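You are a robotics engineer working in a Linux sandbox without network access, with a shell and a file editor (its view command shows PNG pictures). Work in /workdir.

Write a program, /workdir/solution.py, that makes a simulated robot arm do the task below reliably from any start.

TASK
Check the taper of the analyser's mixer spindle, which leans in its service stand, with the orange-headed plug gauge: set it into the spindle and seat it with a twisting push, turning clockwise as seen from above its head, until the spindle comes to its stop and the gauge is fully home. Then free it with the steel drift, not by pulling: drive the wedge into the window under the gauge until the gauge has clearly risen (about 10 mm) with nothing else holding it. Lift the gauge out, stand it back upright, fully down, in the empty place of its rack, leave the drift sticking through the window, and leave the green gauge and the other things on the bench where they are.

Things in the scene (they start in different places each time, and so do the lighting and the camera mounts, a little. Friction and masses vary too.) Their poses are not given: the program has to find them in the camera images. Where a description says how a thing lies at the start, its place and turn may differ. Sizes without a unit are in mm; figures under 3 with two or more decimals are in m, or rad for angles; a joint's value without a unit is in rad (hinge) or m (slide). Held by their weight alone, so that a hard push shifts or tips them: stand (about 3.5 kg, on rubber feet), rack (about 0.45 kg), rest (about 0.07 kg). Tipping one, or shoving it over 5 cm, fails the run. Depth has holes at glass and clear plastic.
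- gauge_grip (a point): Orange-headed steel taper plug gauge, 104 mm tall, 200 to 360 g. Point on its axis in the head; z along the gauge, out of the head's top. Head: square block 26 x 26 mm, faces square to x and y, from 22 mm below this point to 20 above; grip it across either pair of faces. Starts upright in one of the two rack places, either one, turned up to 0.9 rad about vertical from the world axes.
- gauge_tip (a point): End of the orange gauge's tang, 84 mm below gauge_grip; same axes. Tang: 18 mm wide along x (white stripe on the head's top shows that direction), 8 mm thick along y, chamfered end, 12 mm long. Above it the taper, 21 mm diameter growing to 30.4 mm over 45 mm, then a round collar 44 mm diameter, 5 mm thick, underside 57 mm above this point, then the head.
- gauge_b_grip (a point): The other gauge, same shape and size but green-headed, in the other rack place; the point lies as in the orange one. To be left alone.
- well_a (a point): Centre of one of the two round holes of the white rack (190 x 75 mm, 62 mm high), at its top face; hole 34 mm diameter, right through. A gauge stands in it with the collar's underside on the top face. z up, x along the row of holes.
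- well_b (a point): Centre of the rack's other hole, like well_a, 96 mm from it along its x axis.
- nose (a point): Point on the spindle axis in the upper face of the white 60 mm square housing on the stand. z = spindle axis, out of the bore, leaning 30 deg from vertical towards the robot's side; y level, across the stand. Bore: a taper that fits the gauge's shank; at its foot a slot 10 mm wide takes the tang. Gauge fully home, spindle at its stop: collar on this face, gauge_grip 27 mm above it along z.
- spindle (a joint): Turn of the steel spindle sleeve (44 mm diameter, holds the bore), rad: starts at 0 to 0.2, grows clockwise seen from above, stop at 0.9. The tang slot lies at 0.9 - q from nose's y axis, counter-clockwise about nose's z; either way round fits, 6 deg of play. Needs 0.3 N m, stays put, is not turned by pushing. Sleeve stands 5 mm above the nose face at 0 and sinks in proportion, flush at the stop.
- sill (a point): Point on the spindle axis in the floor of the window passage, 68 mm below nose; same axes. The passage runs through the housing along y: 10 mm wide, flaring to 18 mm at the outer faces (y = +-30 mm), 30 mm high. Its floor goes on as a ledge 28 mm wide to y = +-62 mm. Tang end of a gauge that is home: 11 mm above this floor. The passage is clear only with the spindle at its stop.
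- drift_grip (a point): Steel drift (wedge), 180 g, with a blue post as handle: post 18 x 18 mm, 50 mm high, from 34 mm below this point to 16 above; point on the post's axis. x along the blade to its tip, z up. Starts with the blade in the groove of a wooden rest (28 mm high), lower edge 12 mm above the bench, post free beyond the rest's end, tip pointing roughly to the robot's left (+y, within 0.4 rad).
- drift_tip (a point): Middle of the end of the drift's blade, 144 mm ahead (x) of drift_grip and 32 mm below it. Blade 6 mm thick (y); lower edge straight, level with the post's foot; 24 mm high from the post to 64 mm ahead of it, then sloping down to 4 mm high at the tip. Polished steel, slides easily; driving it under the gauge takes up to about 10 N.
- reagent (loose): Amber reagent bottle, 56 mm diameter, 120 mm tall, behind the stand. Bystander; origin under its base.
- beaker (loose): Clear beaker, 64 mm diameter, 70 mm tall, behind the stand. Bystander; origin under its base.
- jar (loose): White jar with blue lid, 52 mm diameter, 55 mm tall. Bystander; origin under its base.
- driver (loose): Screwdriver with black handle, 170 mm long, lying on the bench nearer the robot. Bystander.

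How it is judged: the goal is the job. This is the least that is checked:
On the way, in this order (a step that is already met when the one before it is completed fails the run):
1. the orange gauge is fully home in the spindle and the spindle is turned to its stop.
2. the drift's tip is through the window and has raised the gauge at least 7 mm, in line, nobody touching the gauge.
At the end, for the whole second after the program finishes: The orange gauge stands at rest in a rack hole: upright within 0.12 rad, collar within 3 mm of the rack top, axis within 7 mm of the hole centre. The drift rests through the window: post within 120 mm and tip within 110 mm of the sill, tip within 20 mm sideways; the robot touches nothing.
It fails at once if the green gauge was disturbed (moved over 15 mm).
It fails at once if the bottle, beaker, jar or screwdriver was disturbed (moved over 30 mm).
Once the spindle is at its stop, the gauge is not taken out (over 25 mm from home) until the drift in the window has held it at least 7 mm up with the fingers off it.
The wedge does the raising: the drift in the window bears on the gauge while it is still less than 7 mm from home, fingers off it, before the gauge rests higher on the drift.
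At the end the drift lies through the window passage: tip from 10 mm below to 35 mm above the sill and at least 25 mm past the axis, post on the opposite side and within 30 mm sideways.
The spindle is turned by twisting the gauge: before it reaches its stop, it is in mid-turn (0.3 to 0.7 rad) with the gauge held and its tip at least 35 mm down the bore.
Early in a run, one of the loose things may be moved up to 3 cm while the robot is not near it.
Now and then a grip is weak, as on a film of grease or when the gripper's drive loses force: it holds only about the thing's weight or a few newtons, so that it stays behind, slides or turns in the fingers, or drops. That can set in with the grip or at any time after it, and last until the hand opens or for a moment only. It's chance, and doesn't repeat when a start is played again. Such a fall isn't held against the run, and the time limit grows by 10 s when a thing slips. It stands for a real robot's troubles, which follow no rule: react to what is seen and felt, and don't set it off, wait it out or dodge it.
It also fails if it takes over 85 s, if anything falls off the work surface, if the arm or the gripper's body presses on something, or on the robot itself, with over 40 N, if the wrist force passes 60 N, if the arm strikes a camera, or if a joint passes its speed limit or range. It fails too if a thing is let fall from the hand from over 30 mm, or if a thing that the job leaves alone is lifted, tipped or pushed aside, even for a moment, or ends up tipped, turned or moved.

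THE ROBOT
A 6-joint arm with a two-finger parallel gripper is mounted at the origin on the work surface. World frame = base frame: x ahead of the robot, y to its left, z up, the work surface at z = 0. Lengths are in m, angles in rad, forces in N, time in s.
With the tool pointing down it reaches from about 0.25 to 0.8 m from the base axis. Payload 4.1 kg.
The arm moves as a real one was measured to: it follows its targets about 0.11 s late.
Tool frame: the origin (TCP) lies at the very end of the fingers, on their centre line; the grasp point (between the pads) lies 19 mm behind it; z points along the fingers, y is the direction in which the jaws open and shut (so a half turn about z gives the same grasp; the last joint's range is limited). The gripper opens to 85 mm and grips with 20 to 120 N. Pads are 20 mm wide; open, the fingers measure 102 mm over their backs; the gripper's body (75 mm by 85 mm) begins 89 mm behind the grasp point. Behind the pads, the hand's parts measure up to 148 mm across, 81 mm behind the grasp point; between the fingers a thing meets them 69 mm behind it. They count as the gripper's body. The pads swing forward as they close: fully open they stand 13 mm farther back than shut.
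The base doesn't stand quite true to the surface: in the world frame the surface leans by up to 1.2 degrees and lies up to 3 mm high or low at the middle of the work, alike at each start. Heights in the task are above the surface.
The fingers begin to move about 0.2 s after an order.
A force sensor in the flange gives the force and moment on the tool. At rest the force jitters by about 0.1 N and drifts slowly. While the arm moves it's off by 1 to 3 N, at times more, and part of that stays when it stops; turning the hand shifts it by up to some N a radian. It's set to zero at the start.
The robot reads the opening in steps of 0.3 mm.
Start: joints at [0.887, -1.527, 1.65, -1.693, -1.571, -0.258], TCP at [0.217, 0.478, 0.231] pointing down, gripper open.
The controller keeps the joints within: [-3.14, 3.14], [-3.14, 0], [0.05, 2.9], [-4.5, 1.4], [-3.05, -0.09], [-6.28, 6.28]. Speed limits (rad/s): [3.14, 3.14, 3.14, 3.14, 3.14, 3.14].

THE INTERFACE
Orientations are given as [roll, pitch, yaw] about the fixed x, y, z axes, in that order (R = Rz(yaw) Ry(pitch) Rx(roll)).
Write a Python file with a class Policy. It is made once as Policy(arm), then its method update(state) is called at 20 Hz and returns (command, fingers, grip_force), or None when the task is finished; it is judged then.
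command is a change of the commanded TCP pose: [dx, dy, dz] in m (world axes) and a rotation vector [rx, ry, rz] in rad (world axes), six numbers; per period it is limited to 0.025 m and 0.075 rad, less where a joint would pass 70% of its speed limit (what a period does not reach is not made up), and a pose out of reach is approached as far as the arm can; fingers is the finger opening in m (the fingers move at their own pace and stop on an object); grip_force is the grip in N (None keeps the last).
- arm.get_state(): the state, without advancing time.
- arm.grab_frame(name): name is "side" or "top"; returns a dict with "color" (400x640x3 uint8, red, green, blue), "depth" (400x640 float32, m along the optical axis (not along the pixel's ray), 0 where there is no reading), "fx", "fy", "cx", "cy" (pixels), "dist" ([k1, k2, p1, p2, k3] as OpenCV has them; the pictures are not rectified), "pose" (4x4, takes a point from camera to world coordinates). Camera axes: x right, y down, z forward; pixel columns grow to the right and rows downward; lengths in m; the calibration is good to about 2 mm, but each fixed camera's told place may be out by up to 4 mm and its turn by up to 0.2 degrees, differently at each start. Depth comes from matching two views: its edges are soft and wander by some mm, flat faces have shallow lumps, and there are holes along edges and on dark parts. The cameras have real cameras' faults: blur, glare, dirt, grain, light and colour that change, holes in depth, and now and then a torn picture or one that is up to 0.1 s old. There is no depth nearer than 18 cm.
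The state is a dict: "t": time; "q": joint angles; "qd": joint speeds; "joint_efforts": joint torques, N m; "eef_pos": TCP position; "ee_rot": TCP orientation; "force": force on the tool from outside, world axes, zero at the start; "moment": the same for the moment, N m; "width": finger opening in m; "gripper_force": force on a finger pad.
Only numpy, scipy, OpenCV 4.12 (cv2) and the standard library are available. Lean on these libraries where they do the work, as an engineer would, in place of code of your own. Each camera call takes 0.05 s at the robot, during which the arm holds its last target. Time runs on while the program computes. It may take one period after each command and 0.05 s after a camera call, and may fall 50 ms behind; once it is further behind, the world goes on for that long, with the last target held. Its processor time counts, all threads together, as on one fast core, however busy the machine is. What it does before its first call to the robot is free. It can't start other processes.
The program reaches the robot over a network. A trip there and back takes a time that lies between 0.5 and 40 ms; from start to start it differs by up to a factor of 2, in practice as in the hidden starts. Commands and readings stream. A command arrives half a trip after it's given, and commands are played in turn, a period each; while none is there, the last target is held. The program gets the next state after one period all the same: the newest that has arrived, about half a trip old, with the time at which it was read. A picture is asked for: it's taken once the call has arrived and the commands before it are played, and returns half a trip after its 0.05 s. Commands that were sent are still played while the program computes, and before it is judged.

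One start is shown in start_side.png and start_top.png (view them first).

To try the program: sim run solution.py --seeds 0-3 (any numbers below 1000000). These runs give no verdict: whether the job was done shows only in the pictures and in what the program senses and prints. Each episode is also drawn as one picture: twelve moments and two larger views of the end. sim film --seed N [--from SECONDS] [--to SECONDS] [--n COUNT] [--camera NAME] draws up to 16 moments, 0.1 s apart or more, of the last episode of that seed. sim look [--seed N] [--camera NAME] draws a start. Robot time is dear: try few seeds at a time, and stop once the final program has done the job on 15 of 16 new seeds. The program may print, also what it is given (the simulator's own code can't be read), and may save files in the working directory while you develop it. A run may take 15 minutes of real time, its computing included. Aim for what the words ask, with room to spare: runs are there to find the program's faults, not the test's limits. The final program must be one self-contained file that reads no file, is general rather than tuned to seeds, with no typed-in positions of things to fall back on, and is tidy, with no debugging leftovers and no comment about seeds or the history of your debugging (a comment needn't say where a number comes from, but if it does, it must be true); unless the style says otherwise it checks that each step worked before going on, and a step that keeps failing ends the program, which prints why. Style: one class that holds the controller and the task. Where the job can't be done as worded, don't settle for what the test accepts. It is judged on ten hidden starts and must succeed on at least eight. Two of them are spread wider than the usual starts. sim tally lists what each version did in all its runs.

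View /workdir/start_side.png

View /workdir/start_top.png

```bash
cd /workdir; ls -la; sim --help; sim run --help; sim film --help; sim look --help; nproc; python3 -c "import sys,numpy,scipy,cv2;print(sys.version,numpy.__version__,scipy.__version__)"; python3 -c "import matplotlib"
```

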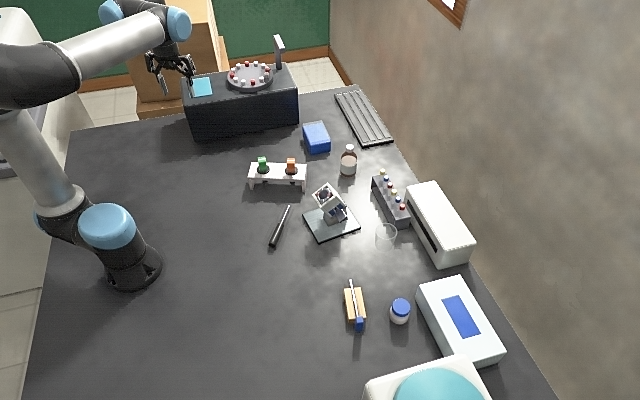

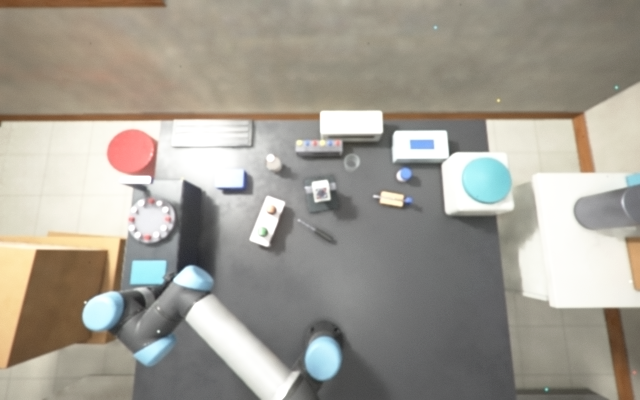

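```text
total 644
drwxr-xr-x  3 agent agent   4096 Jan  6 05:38 .
drwxr-xr-x 23 root  root    4096 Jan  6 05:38 ..
drwxr-xr-x  2 agent agent   4096 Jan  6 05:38 pics
-rw-r--r--  1 agent agent 348495 Jan  1  1970 start_side.png
-rw-r--r--  1 agent agent 293622 Jan  1  1970 start_top.png
usage: sim [-h] {run,look,film,tally} ...

positional arguments:
  {run,look,film,tally}

options:
  -h, --help            show this help message and exit
usage: sim run [-h] [--seeds SEEDS] [--film] program

positional arguments:
  program

options:
  -h, --help     show this help message and exit
  --seeds SEEDS
  --film
usage: sim film [-h] [--seed SEED] [--from START] [--to STOP] [--n N]
                [--camera CAMERA]

options:
  -h, --help       show this help message and exit
  --seed SEED
  --from START
  --to STOP
  --n N
  --camera CAMERA
usage: sim look [-h] [--seed SEED] [--camera CAMERA]

options:
  -h, --help       show this help message and exit
  --seed SEED
  --camera CAMERA
4
3.13.15 (main, Aug  5 2026, 12:25:43) [GCC 15.3.0] 2.3.5 1.16.1
Traceback (most recent call last):
  File "<string>", line 1, in <module>
    import matplotlib
ModuleNotFoundError: No module named 'matplotlib'
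```

```bash
cd /workdir; mkdir -p dev data; cat > dev/cap.py <<'E'
import numpy as np, pickle, time, os, glob
class Policy:
    def __init__(s, arm):
        s.arm=arm
    def update(s, st):
        fr={n:[s.arm.grab_frame(n) for i in range(6)] for n in ('side','top')}
        k=len(glob.glob('/workdir/data/cap*.pkl'))
        pickle.dump((st,fr),open(f'/workdir/data/cap{k}.pkl','wb'))
        print(k,st, s.arm.get_state()['t'])
        for n in fr:
            f=fr[n][0]; print(n,{k:v for k,v in f.items() if k not in('color','depth')})
        return None
E
time sim run dev/cap.py --seeds 0-1; ls data pics; sim look --seed 0; sim look --seed 0 --camera x
```

```text
seed 0: ran (1.96 s)
  peaks (forces smoothed over 0.04 s; joint_speed as a share of its limit): {'wrist_N': 0.02, 'joint_speed': 0.0}
  printed:
    0 {'t': 0.0, 'q': array([ 0.886896, -1.527096,  1.649604, -1.6932  , -1.5708  , -0.258108]), 'qd': array([ 6.26523322e-04, -1.48357921e-04, -9.00205767e-04, -5.38467759e-04,
           -7.77098934e-04, -4.73292080e-05]), 'joint_efforts': array([ 3.70512763e-01, -2.54403955e+01, -2.28862975e+01, -2.52636538e+00,
            5.12702184e-03,  1.36237742e-02]), 'eef_pos': array([0.21684577, 0.4781087 , 0.23115472]), 'ee_rot': array([-3.14156958e+00,  1.01808525e-04,  1.14500400e+00]), 'force': array([0., 0., 0.]), 'moment': array([-7.61587444e-05, -1.07157786e-03,  6.48208594e-04]), 'gripper_force': 0.0, 'width': 0.08532400000000001} 0.6583
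    side {'fx': 399.5, 'fy': 399.5, 'cx': 318.1, 'cy': 218.2, 'dist': array([0.0319, 0.    , 0.    , 0.    , 0.    ]), 'pose': array([[ 0.96045234, -0.19720087,  0.19657852,  0.33269181],
           [-0.27802337, -0.7179968 ,  0.63810939, -0.78062976],
           [ 0.01530702, -0.66752708, -0.74442816,  0.97703723],
           [ 0.        ,  0.        ,  0.        ,  1.        ]])}
    top {'fx': 290.0888888888889, 'fy': 290.0888888888889, 'cx': 326.87777777777774, 'cy': 200.47777777777776, 'dist': array([0., 0., 0., 0., 0.]), 'pose': array([[-0.02431181, -0.97567558,  0.21786717,  0.31019693],
           [-0.99960886,  0.02673848,  0.00819668, -0.04751931],
           [-0.01382273, -0.21758268, -0.97594401,  1.22387755],
           [ 0.        ,  0.        ,  0.        ,  1.        ]])}
seed 1: ran (1.96 s)
  peaks (forces smoothed over 0.04 s; joint_speed as a share of its limit): {'wrist_N': 0.02, 'joint_speed': 0.0}
  printed:
    1 {'t': 0.0, 'q': array([ 0.886896, -1.527096,  1.649604, -1.6932  , -1.5708  , -0.258096]), 'qd': array([ 7.40469867e-05,  2.41099364e-04, -7.82372089e-04, -2.39212406e-04,
            7.60270253e-04,  6.49769053e-04]), 'joint_efforts': array([  0.37788256, -25.48496063, -22.86947702,  -2.52131833,
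             0.04268187,   0.03167776]), 'eef_pos': array([0.21684577, 0.4781087 , 0.23115472]), 'ee_rot': array([-3.14156958e+00,  1.01808801e-04,  1.14499200e+00]), 'force': array([0., 0., 0.]), 'moment': array([0.0124202 , 0.00827965, 0.00468007]), 'gripper_force': 0.0, 'width': 0.08532400000000001} 0.6583
    side {'fx': 399.5, 'fy': 399.5, 'cx': 318.1, 'cy': 218.2, 'dist': array([0.0319, 0.    , 0.    , 0.    , 0.    ]), 'pose': array([[ 0.95317228, -0.2328603 ,  0.19297329,  0.33202084],
           [-0.30228767, -0.71414788,  0.63135962, -0.76625589],
           [-0.00920712, -0.66012794, -0.75109676,  0.99137304],
           [ 0.        ,  0.        ,  0.        ,  1.        ]])}
    top {'fx': 290.0888888888889, 'fy': 290.0888888888889, 'cx': 326.87777777777774, 'cy': 200.47777777777776, 'dist': array([0., 0., 0., 0., 0.]), 'pose': array([[-0.04028472, -0.9734075 ,  0.2255105 ,  0.29487608],
           [-0.99898454,  0.04379436,  0.01058019, -0.03796009],
           [-0.02017492, -0.22485529, -0.97418328,  1.24644206],
           [ 0.        ,  0.        ,  0.        ,  1.        ]])}
2 run
data:
cap0.pkl
cap1.pkl

pics:
picture: /workdir/pics/look_1.png

real	0m6.956s
user	0m0.026s
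sys	0m0.004s
refused: cameras: side, top
```

```bash
cd /workdir; sim run dev/cap.py --seeds 2-11 | grep -c ran; cat > dev/v.py <<'E'
import numpy as np, pickle, cv2, sys
k=int(sys.argv[1])
st,fr=pickle.load(open(f'data/cap{k}.pkl','rb'))
rows=[]
for n,(x0,y0,w,h,s) in dict(side=(230,130,200,210,4),top=(235,130,200,130,4)).items():
    c=np.median([f['color'] for f in fr[n]],0).astype(np.uint8)
    D=np.array([f['depth'] for f in fr[n]]); D[D==0]=np.nan
    d=np.nanmean(D,0); f=fr[n][0]
    v,u=np.mgrid[:400,:640]
    xy=cv2.undistortPoints(np.stack([u,v],-1).reshape(-1,1,2).astype(float),np.array([[f['fx'],0,f['cx']],[0,f['fy'],f['cy']],[0,0,1]]),f['dist']).reshape(400,640,2)
    P=np.dstack([xy,np.ones((400,640))])*d[...,None]@f['pose'][:3,:3].T+f['pose'][:3,3]
    z=cv2.applyColorMap(np.clip(np.nan_to_num((P[...,2]+.02)/.2*255),0,255).astype(np.uint8),cv2.COLORMAP_TURBO)
    z[np.isnan(d)]=0
    print(n,np.nanmedian(np.nanstd(D,0)[y0:y0+h,x0:x0+w]))
    rows.append(np.hstack([cv2.resize(c[y0:y0+h,x0:x0+w,::-1],None,fx=s,fy=s,interpolation=cv2.INTER_CUBIC),cv2.resize(z[y0:y0+h,x0:x0+w],None,fx=s,fy=s,interpolation=cv2.INTER_NEAREST)]))
cv2.imwrite(f'pics/v{k}.png',np.vstack(rows))
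E
python3 dev/v.py 0 2>/dev/null;python3 dev/v.py 1 2>/dev/null; ls pics
```

View /workdir/pics/v0.png

View /workdir/pics/v1.png

View /workdir/pics/look_1.png

```text
10
side 0.0029125742
top 0.0044816528
side 0.0029549021
top 0.004707263
look_1.png
v0.png
v1.png
```

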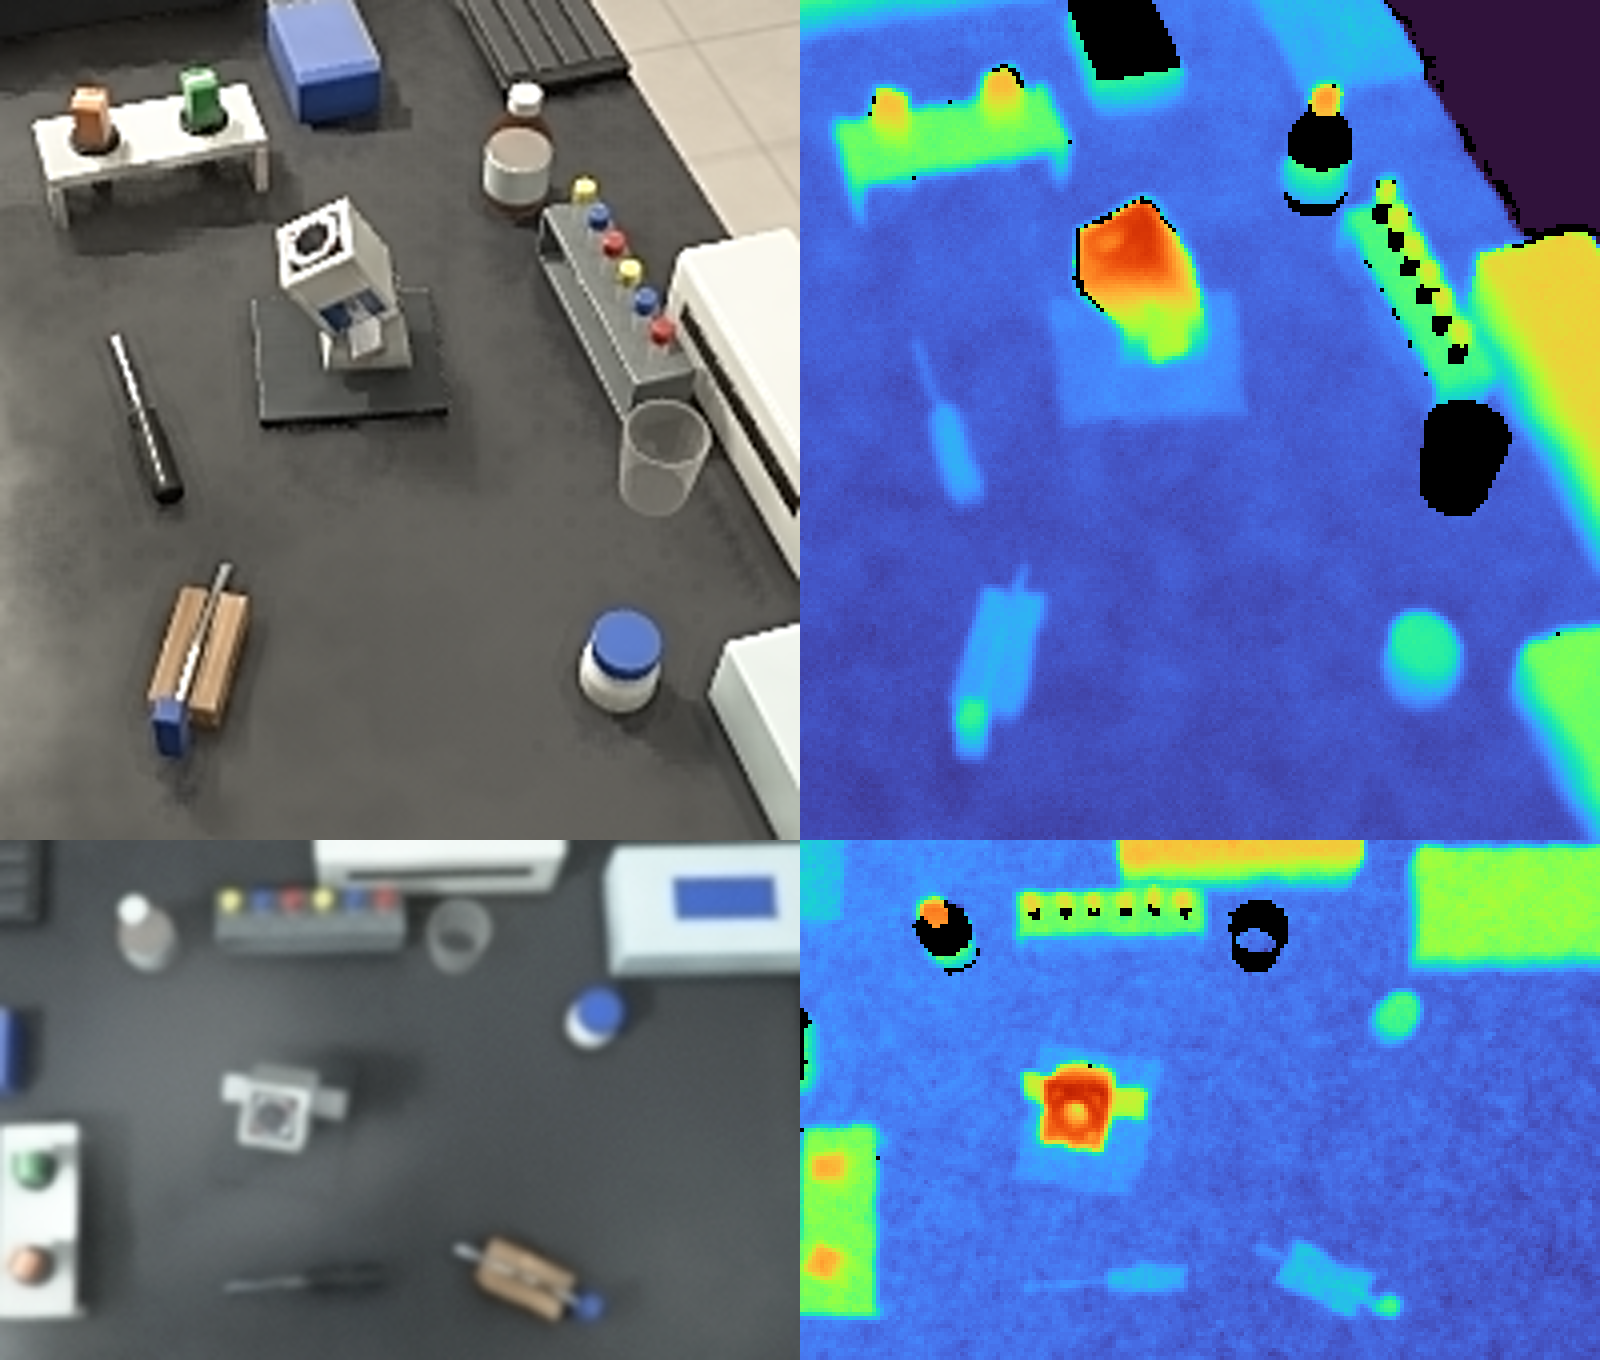

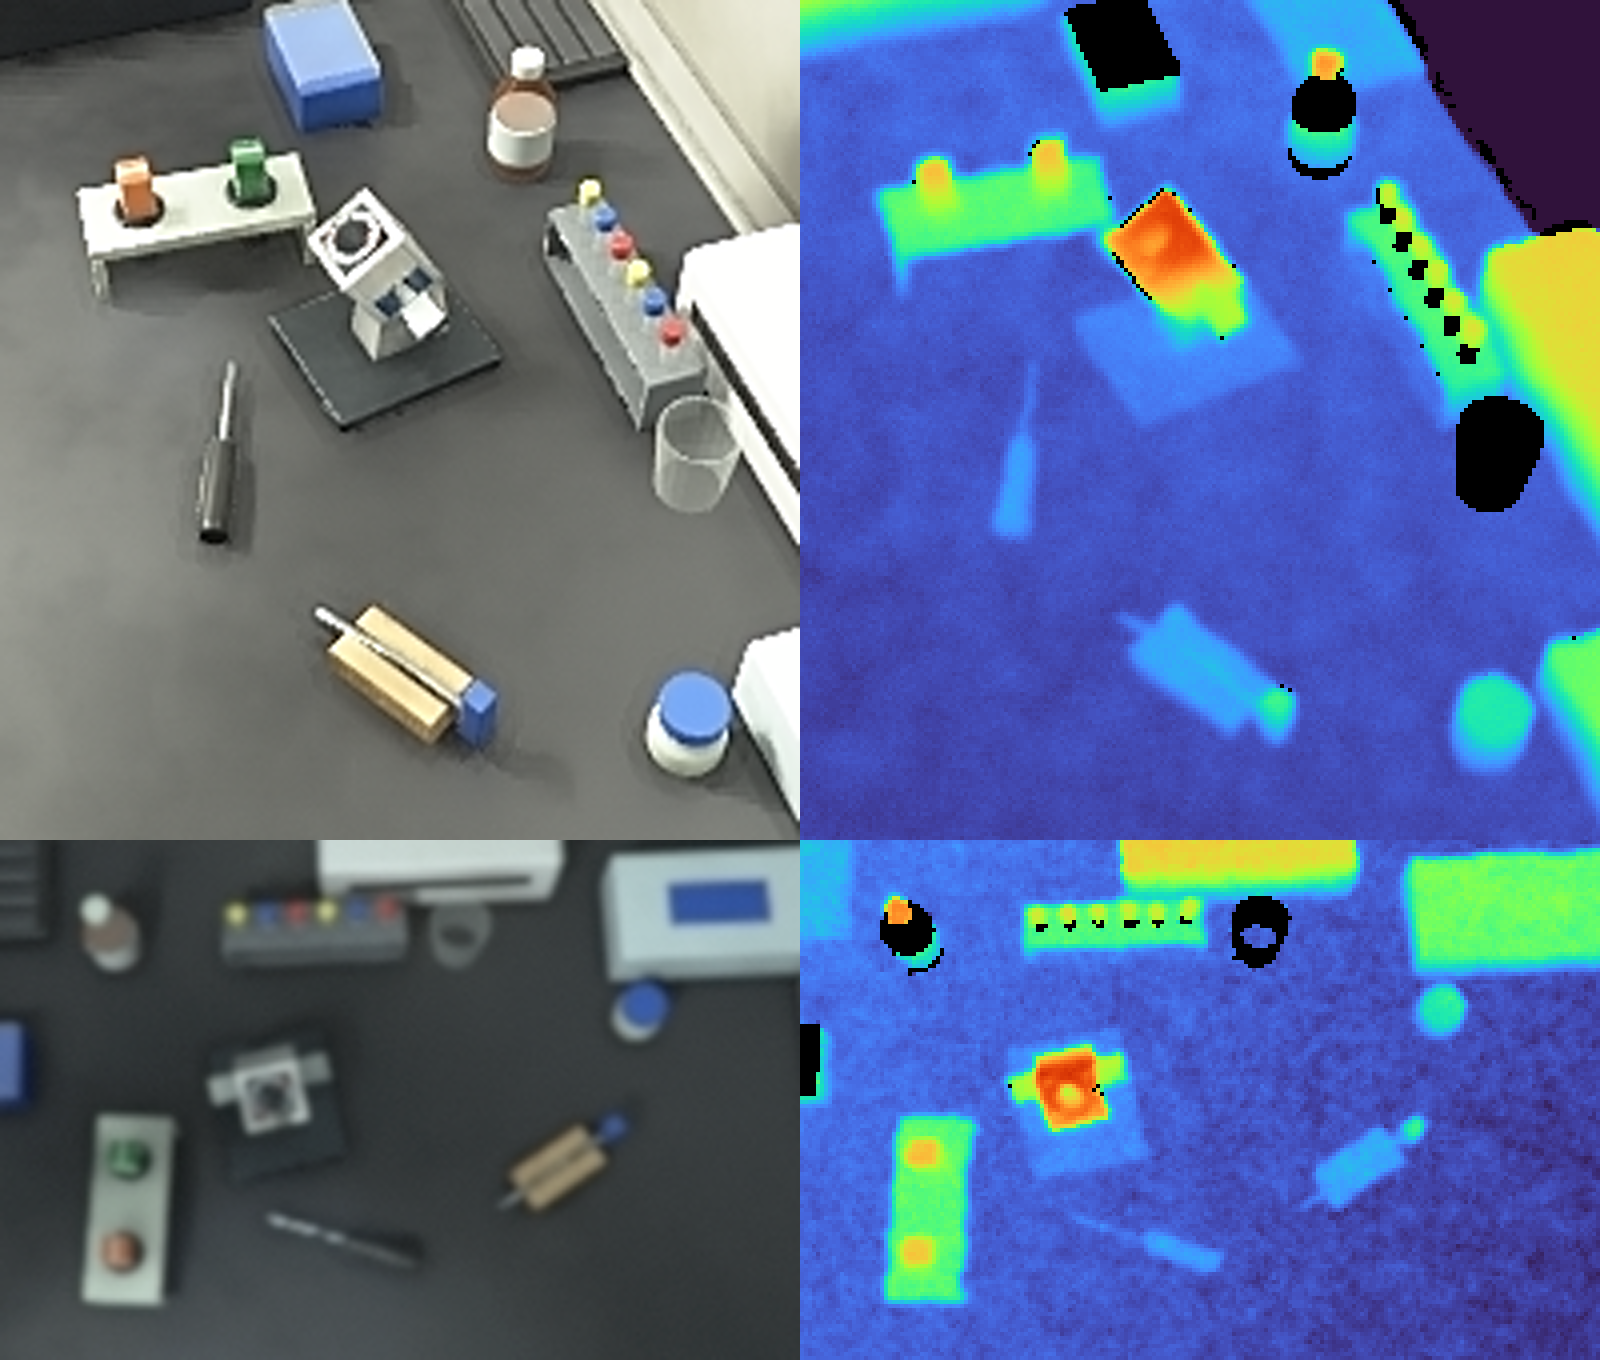

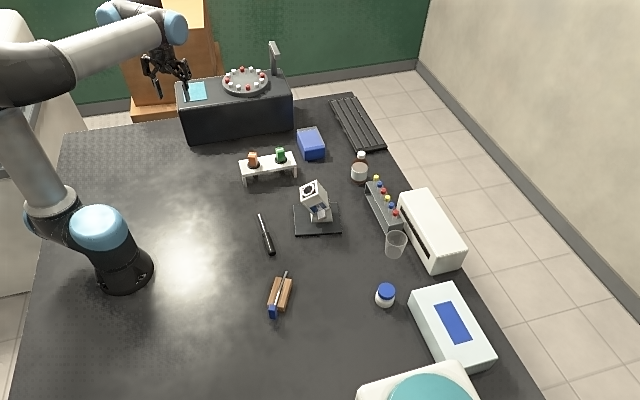

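```bash
cd /workdir; cat > dev/common.py <<'E'
import numpy as np, pickle, cv2, sys, warnings
warnings.simplefilter('ignore')
def load(k):
    st,fr=pickle.load(open(f'/workdir/data/cap{k}.pkl','rb'))
    out={}
    for n in fr:
        c=np.median([f['color'] for f in fr[n]],0).astype(np.uint8)
        D=np.array([f['depth'] for f in fr[n]]); D[D==0]=np.nan
        d=np.nanmean(D,0); f=fr[n][0]
        v,u=np.mgrid[:400,:640]
        K=np.array([[f['fx'],0,f['cx']],[0,f['fy'],f['cy']],[0,0,1]])
        xy=cv2.undistortPoints(np.stack([u,v],-1).reshape(-1,1,2).astype(float),K,f['dist']).reshape(400,640,2)
        P=np.dstack([xy,np.ones((400,640))])*d[...,None]@f['pose'][:3,:3].T+f['pose'][:3,3]
        out[n]=dict(c=c,P=P,K=K,dist=f['dist'],pose=f['pose'])
    return out
def proj(v,X):
    T=np.linalg.inv(v['pose']); return cv2.projectPoints(np.array(X,float).reshape(-1,3)@T[:3,:3].T+T[:3,3],np.zeros(3),np.zeros(3),v['K'],v['dist'])[0].reshape(-1,2)
def crop(v,X,r,s):
    u=proj(v,X)[0].round().astype(int); return cv2.resize(v['c'][u[1]-r:u[1]+r,u[0]-r:u[0]+r,::-1],None,fx=s,fy=s,interpolation=cv2.INTER_CUBIC)
E
cat > dev/v2.py <<'E'
from common import *
A=[];B=[];W=[]
for k in range(12):
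    V=load(k); P=V['top']['P']; 
    m=(P[...,0]>.35)&(P[...,0]<.66)&(abs(P[...,1])<.18)&(P[...,2]>.14)&(P[...,2]<.22)
    n=np.median(P[m],0); print(k,n)
    A.append(np.vstack([crop(V['side'],n-[0,0,.06],33,6),crop(V['top'],n,22,9)]))
    P=V['side']['P'];h=cv2.cvtColor(V['side']['c'],cv2.COLOR_RGB2HSV)
    m=(h[...,0]<20)&(h[...,1]>90)&(P[...,2]>.08)&(P[...,2]<.125)&(P[...,1]>.05)&(P[...,1]<.4)&(P[...,0]>.3)&(P[...,0]<.65)
    g=np.median(P[m],0); print('   ',g)
    B.append(np.vstack([crop(V['side'],g,13,10),crop(V['top'],g,13,10)]))
    W.append(V['side']['c'][110:370,200:460,::-1])
cv2.imwrite('pics/a.png',np.vstack([np.hstack(A[:4]),np.hstack(A[4:8])]))
cv2.imwrite('pics/b.png',np.vstack([np.hstack(B[:6]),np.hstack(B[6:])]))
cv2.imwrite('pics/c.png',cv2.resize(np.vstack([np.hstack(W[i:i+4]) for i in (0,4,8)]),None,fx=1.5,fy=1.5))
E
python3 dev/v2.py
```

View /workdir/pics/a.png

View /workdir/pics/b.png

View /workdir/pics/c.png

```text
0 [0.57624752 0.04532921 0.15012353]
    [0.42267751 0.28667214 0.09810445]
1 [0.60191508 0.07719161 0.14609072]
    [0.44744911 0.21333991 0.09317114]
2 [0.59966463 0.04783662 0.14573458]
    [0.532878   0.24389821 0.09322139]
3 [0.62391781 0.05381246 0.14692943]
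    [0.48911982 0.35457716 0.09770299]
4 [0.5928277  0.01919836 0.14788737]
    [0.56982782 0.20477056 0.09253855]
5 [0.62957476 0.02589685 0.14581574]
    [0.44161248 0.23202808 0.09612777]
6 [0.61878571 0.0570223  0.14838559]
    [0.52912824 0.32020248 0.09799427]
7 [0.6318986  0.02355999 0.14653199]
    [0.56983606 0.31312837 0.09334601]
8 [0.60919953 0.05734561 0.14726639]
    [0.35169278 0.28916647 0.09202087]
9 [0.59346189 0.06654538 0.14949566]
    [0.57203767 0.19353808 0.09442544]
10 [0.63679306 0.01137002 0.14426196]
    [0.48470895 0.2073869  0.10004545]
11 [0.62077446 0.03904103 0.14862123]
    [0.38259852 0.37482327 0.0987403 ]
```

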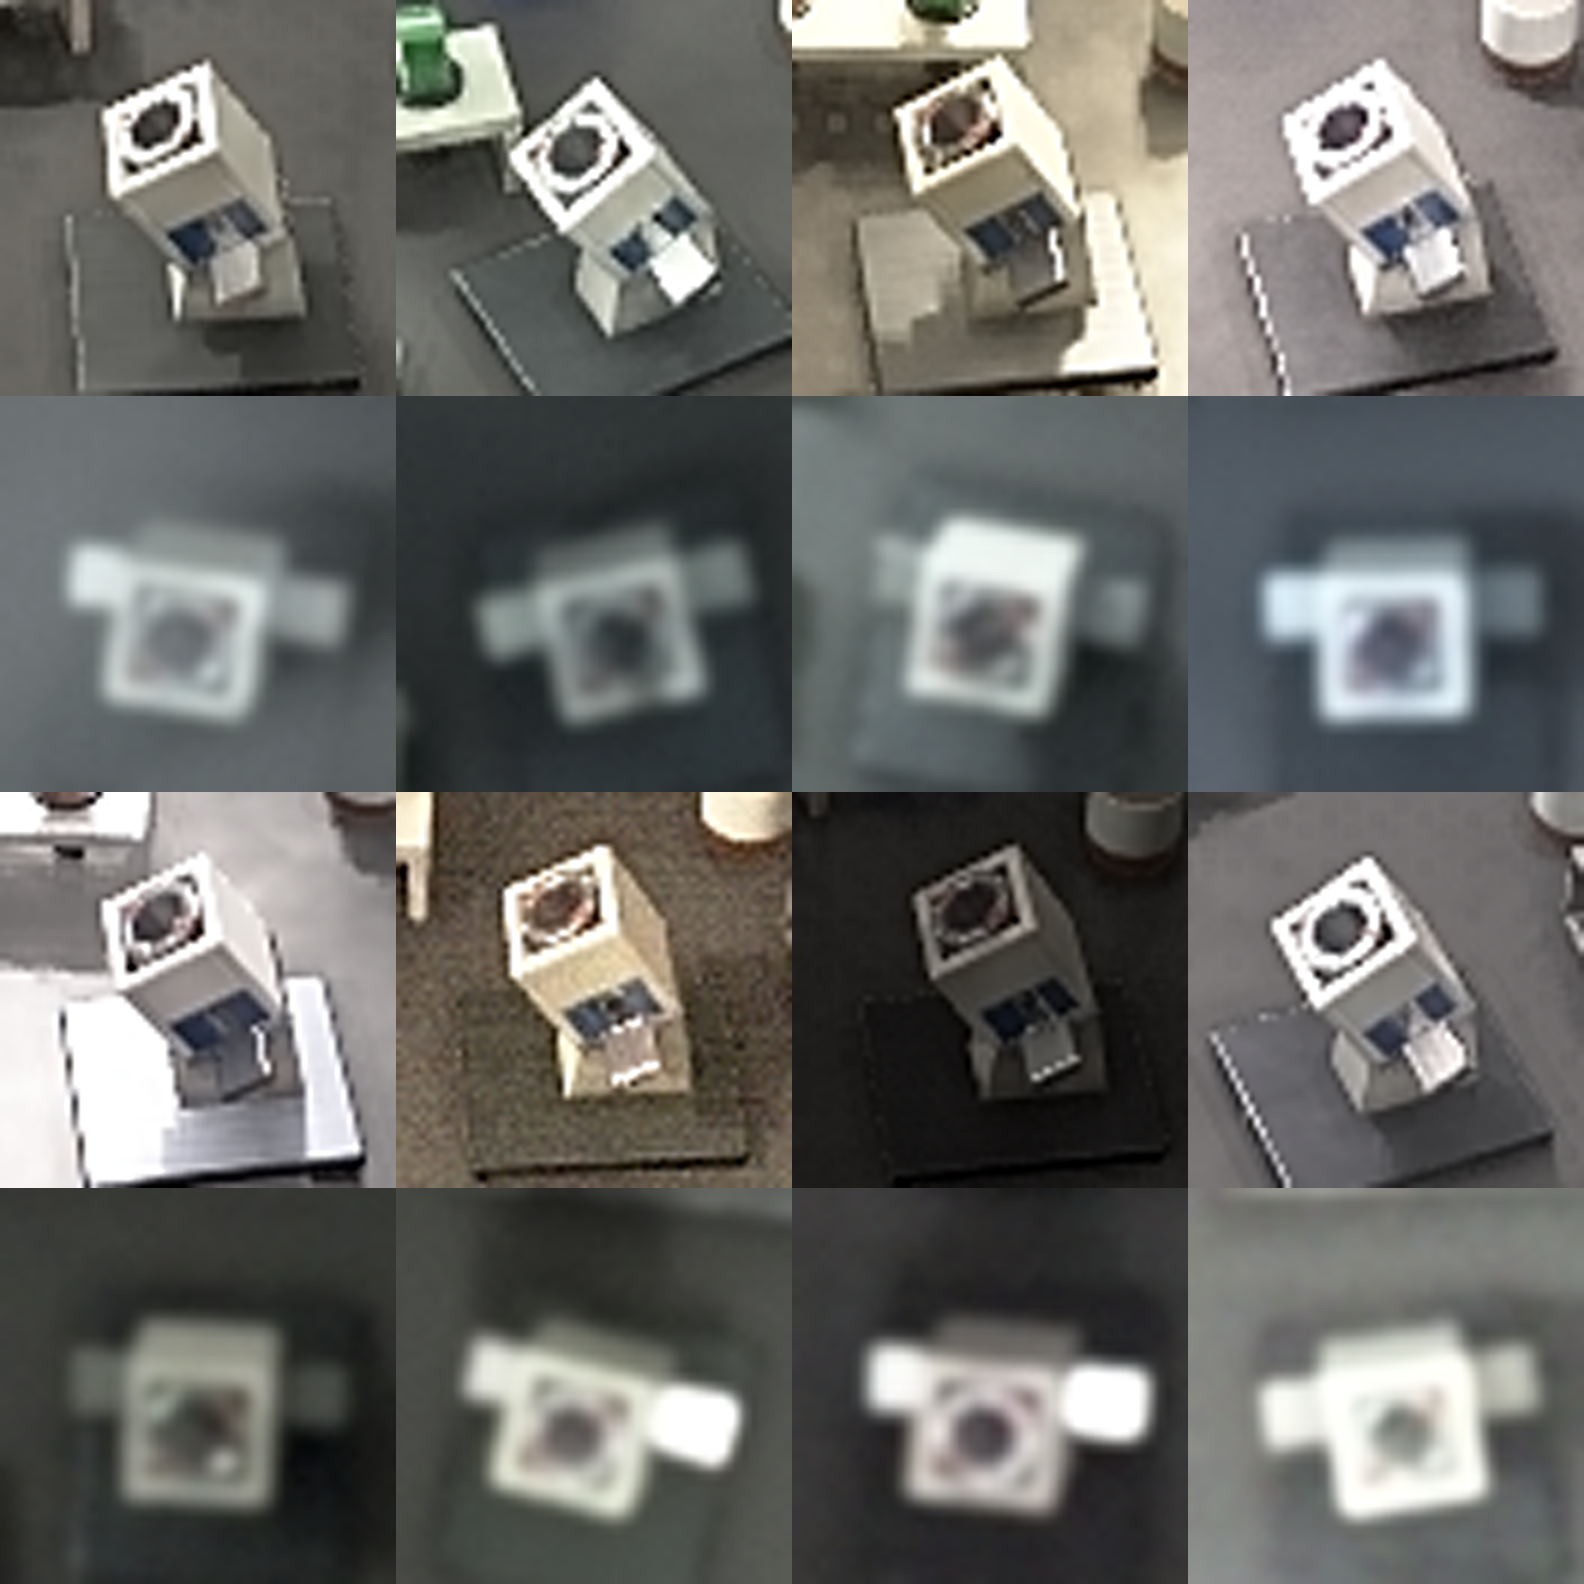

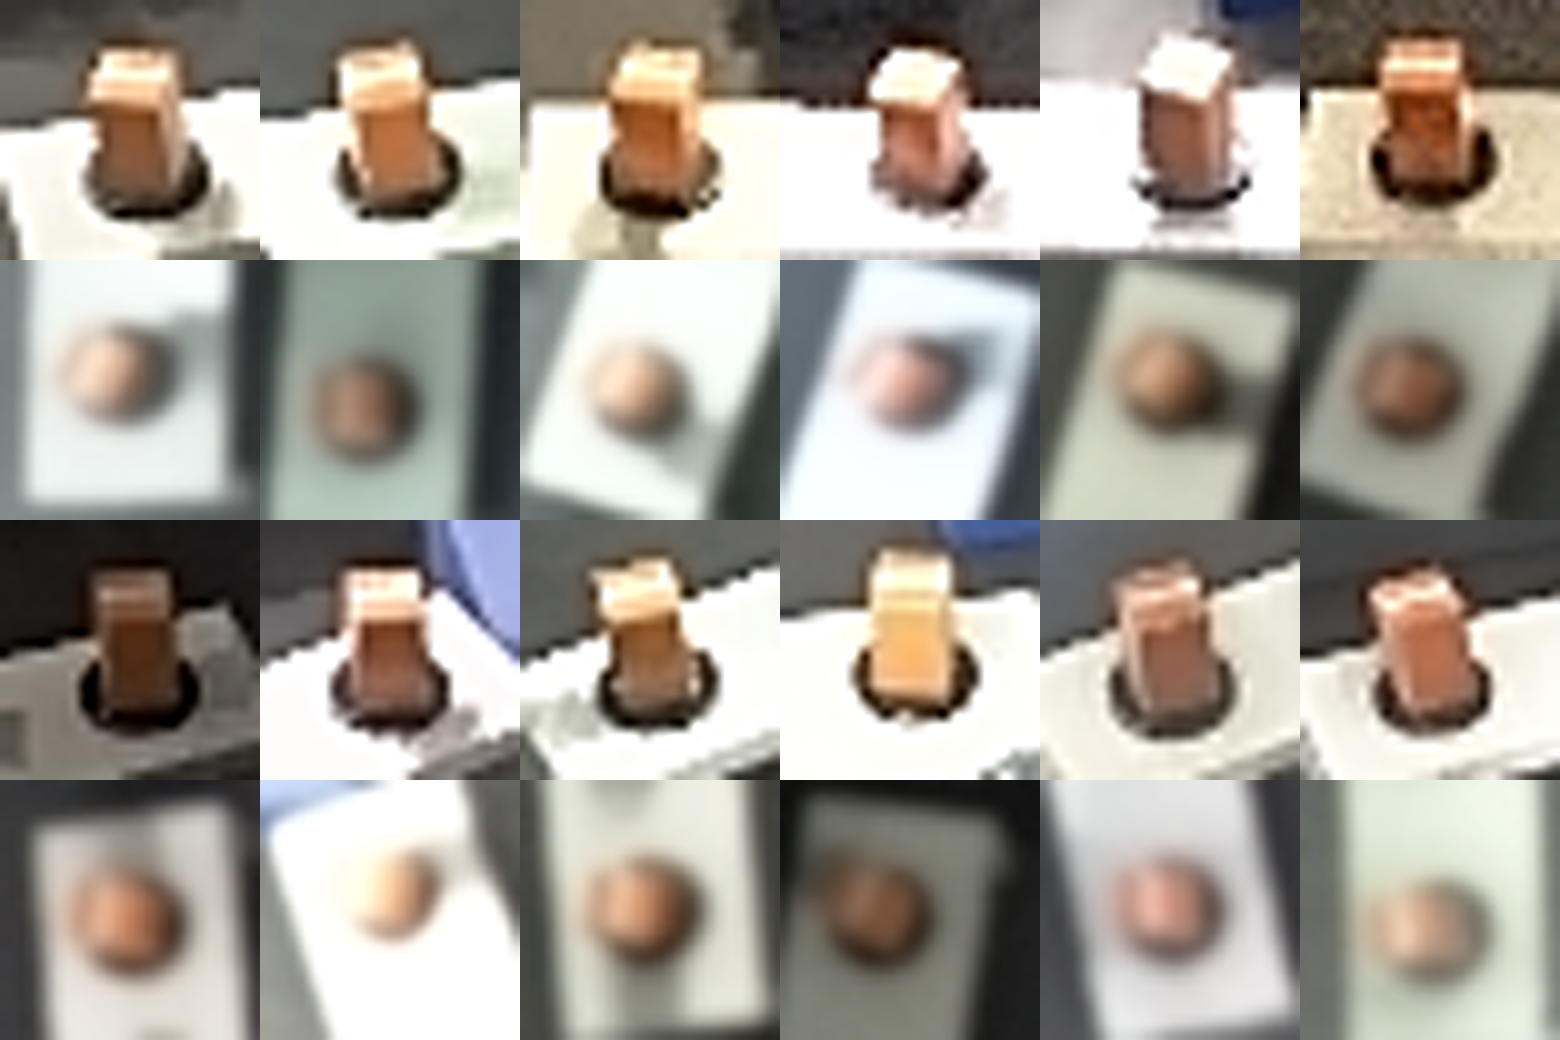

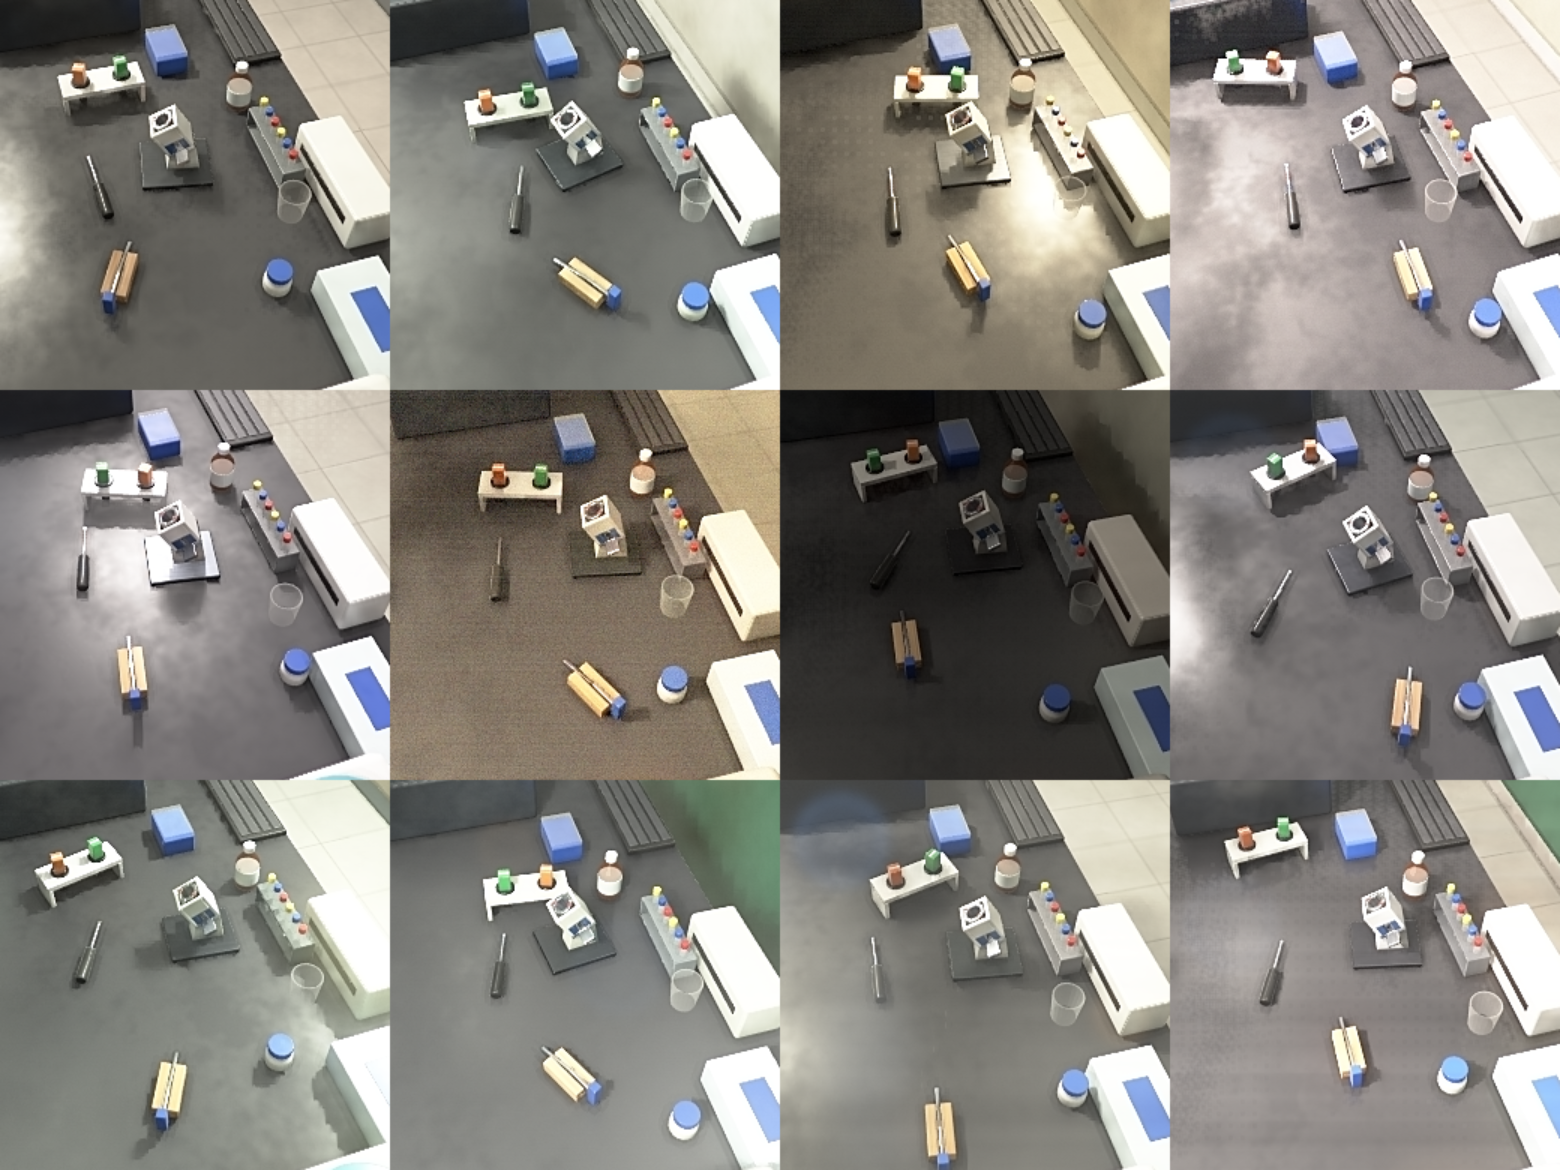

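```bash
cd /workdir; cat > dev/v3.py <<'E'
from common import *
from scipy import ndimage as ni
ims=[]
for k in range(12):
    V=load(k); row=[]
    for n in V:
        P=V[n]['P'].reshape(-1,3); P=P[np.isfinite(P[:,0])]
        Q=P[(P[:,0]>.25)&(P[:,0]<.75)&(abs(P[:,1])<.45)]
        m=abs(Q[:,2])<.02
        for t in (.008,.005,.004,.004):
            A=np.c_[Q[:,0]-.5,Q[:,1],np.ones(len(Q))]; c=np.linalg.lstsq(A[m],Q[m,2],rcond=None)[0]; m=abs(A@c-Q[:,2])<t
        print(k,n,np.round(c*1000,1),np.std((A@c-Q[:,2])[m]).round(4),end=' | ')
        h=Q[:,2]-A@c
        if k<4:
            im=np.zeros((900,500,3),np.uint8)
            o=np.argsort(h); col=cv2.applyColorMap(np.clip(h[o]/.17*255+10,0,255).astype(np.uint8)[None],cv2.COLORMAP_TURBO)[0]
            for p,cc in zip(Q[o],col): cv2.circle(im,(int((p[0]-.25)*1000),int((.45-p[1])*1000)),2,cc.tolist(),-1)
            ims.append(im)
    print()
cv2.imwrite('pics/a.png',np.hstack(ims[:4]))
E
python3 dev/v3.py
```

View /workdir/pics/a.png

```text
0 side [ 8.7 13.1  0.6] 0.0015 | 0 top [13.1 13.   6.9] 0.0019 | 
1 side [11.1 11.1 -1.3] 0.0015 | 1 top [11.6 15.5 -0.6] 0.0019 | 
2 side [13.4  7.4 -1.6] 0.0015 | 2 top [12.2  9.1  1.2] 0.0019 | 
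3 side [14.  13.7  2. ] 0.0016 | 3 top [13.9 12.1  0.8] 0.0019 | 
4 side [17.  13.  -1.1] 0.0016 | 4 top [15.6 11.4  3.6] 0.0019 | 
5 side [11.2 13.7  4.6] 0.0015 | 5 top [11.7 10.3 -3.4] 0.0019 | 
6 side [15.5 10.5  3.5] 0.0015 | 6 top [13.2  7.9  4.2] 0.0019 | 
7 side [10.4 15.  -0.8] 0.0015 | 7 top [13.3 11.2  1.4] 0.0019 | 
8 side [11.9 11.1  1.7] 0.0015 | 8 top [15.6 10.1 -0.1] 0.0019 | 
9 side [12.6  9.9  0.1] 0.0015 | 9 top [14.  12.   6.5] 0.0019 | 
10 side [10.7 14.1  4.2] 0.0015 | 10 top [12.2 13.6 -5.8] 0.002 | 
11 side [12.9 12.8  3.4] 0.0016 | 11 top [10.9 10.6  4.3] 0.0019 |
```

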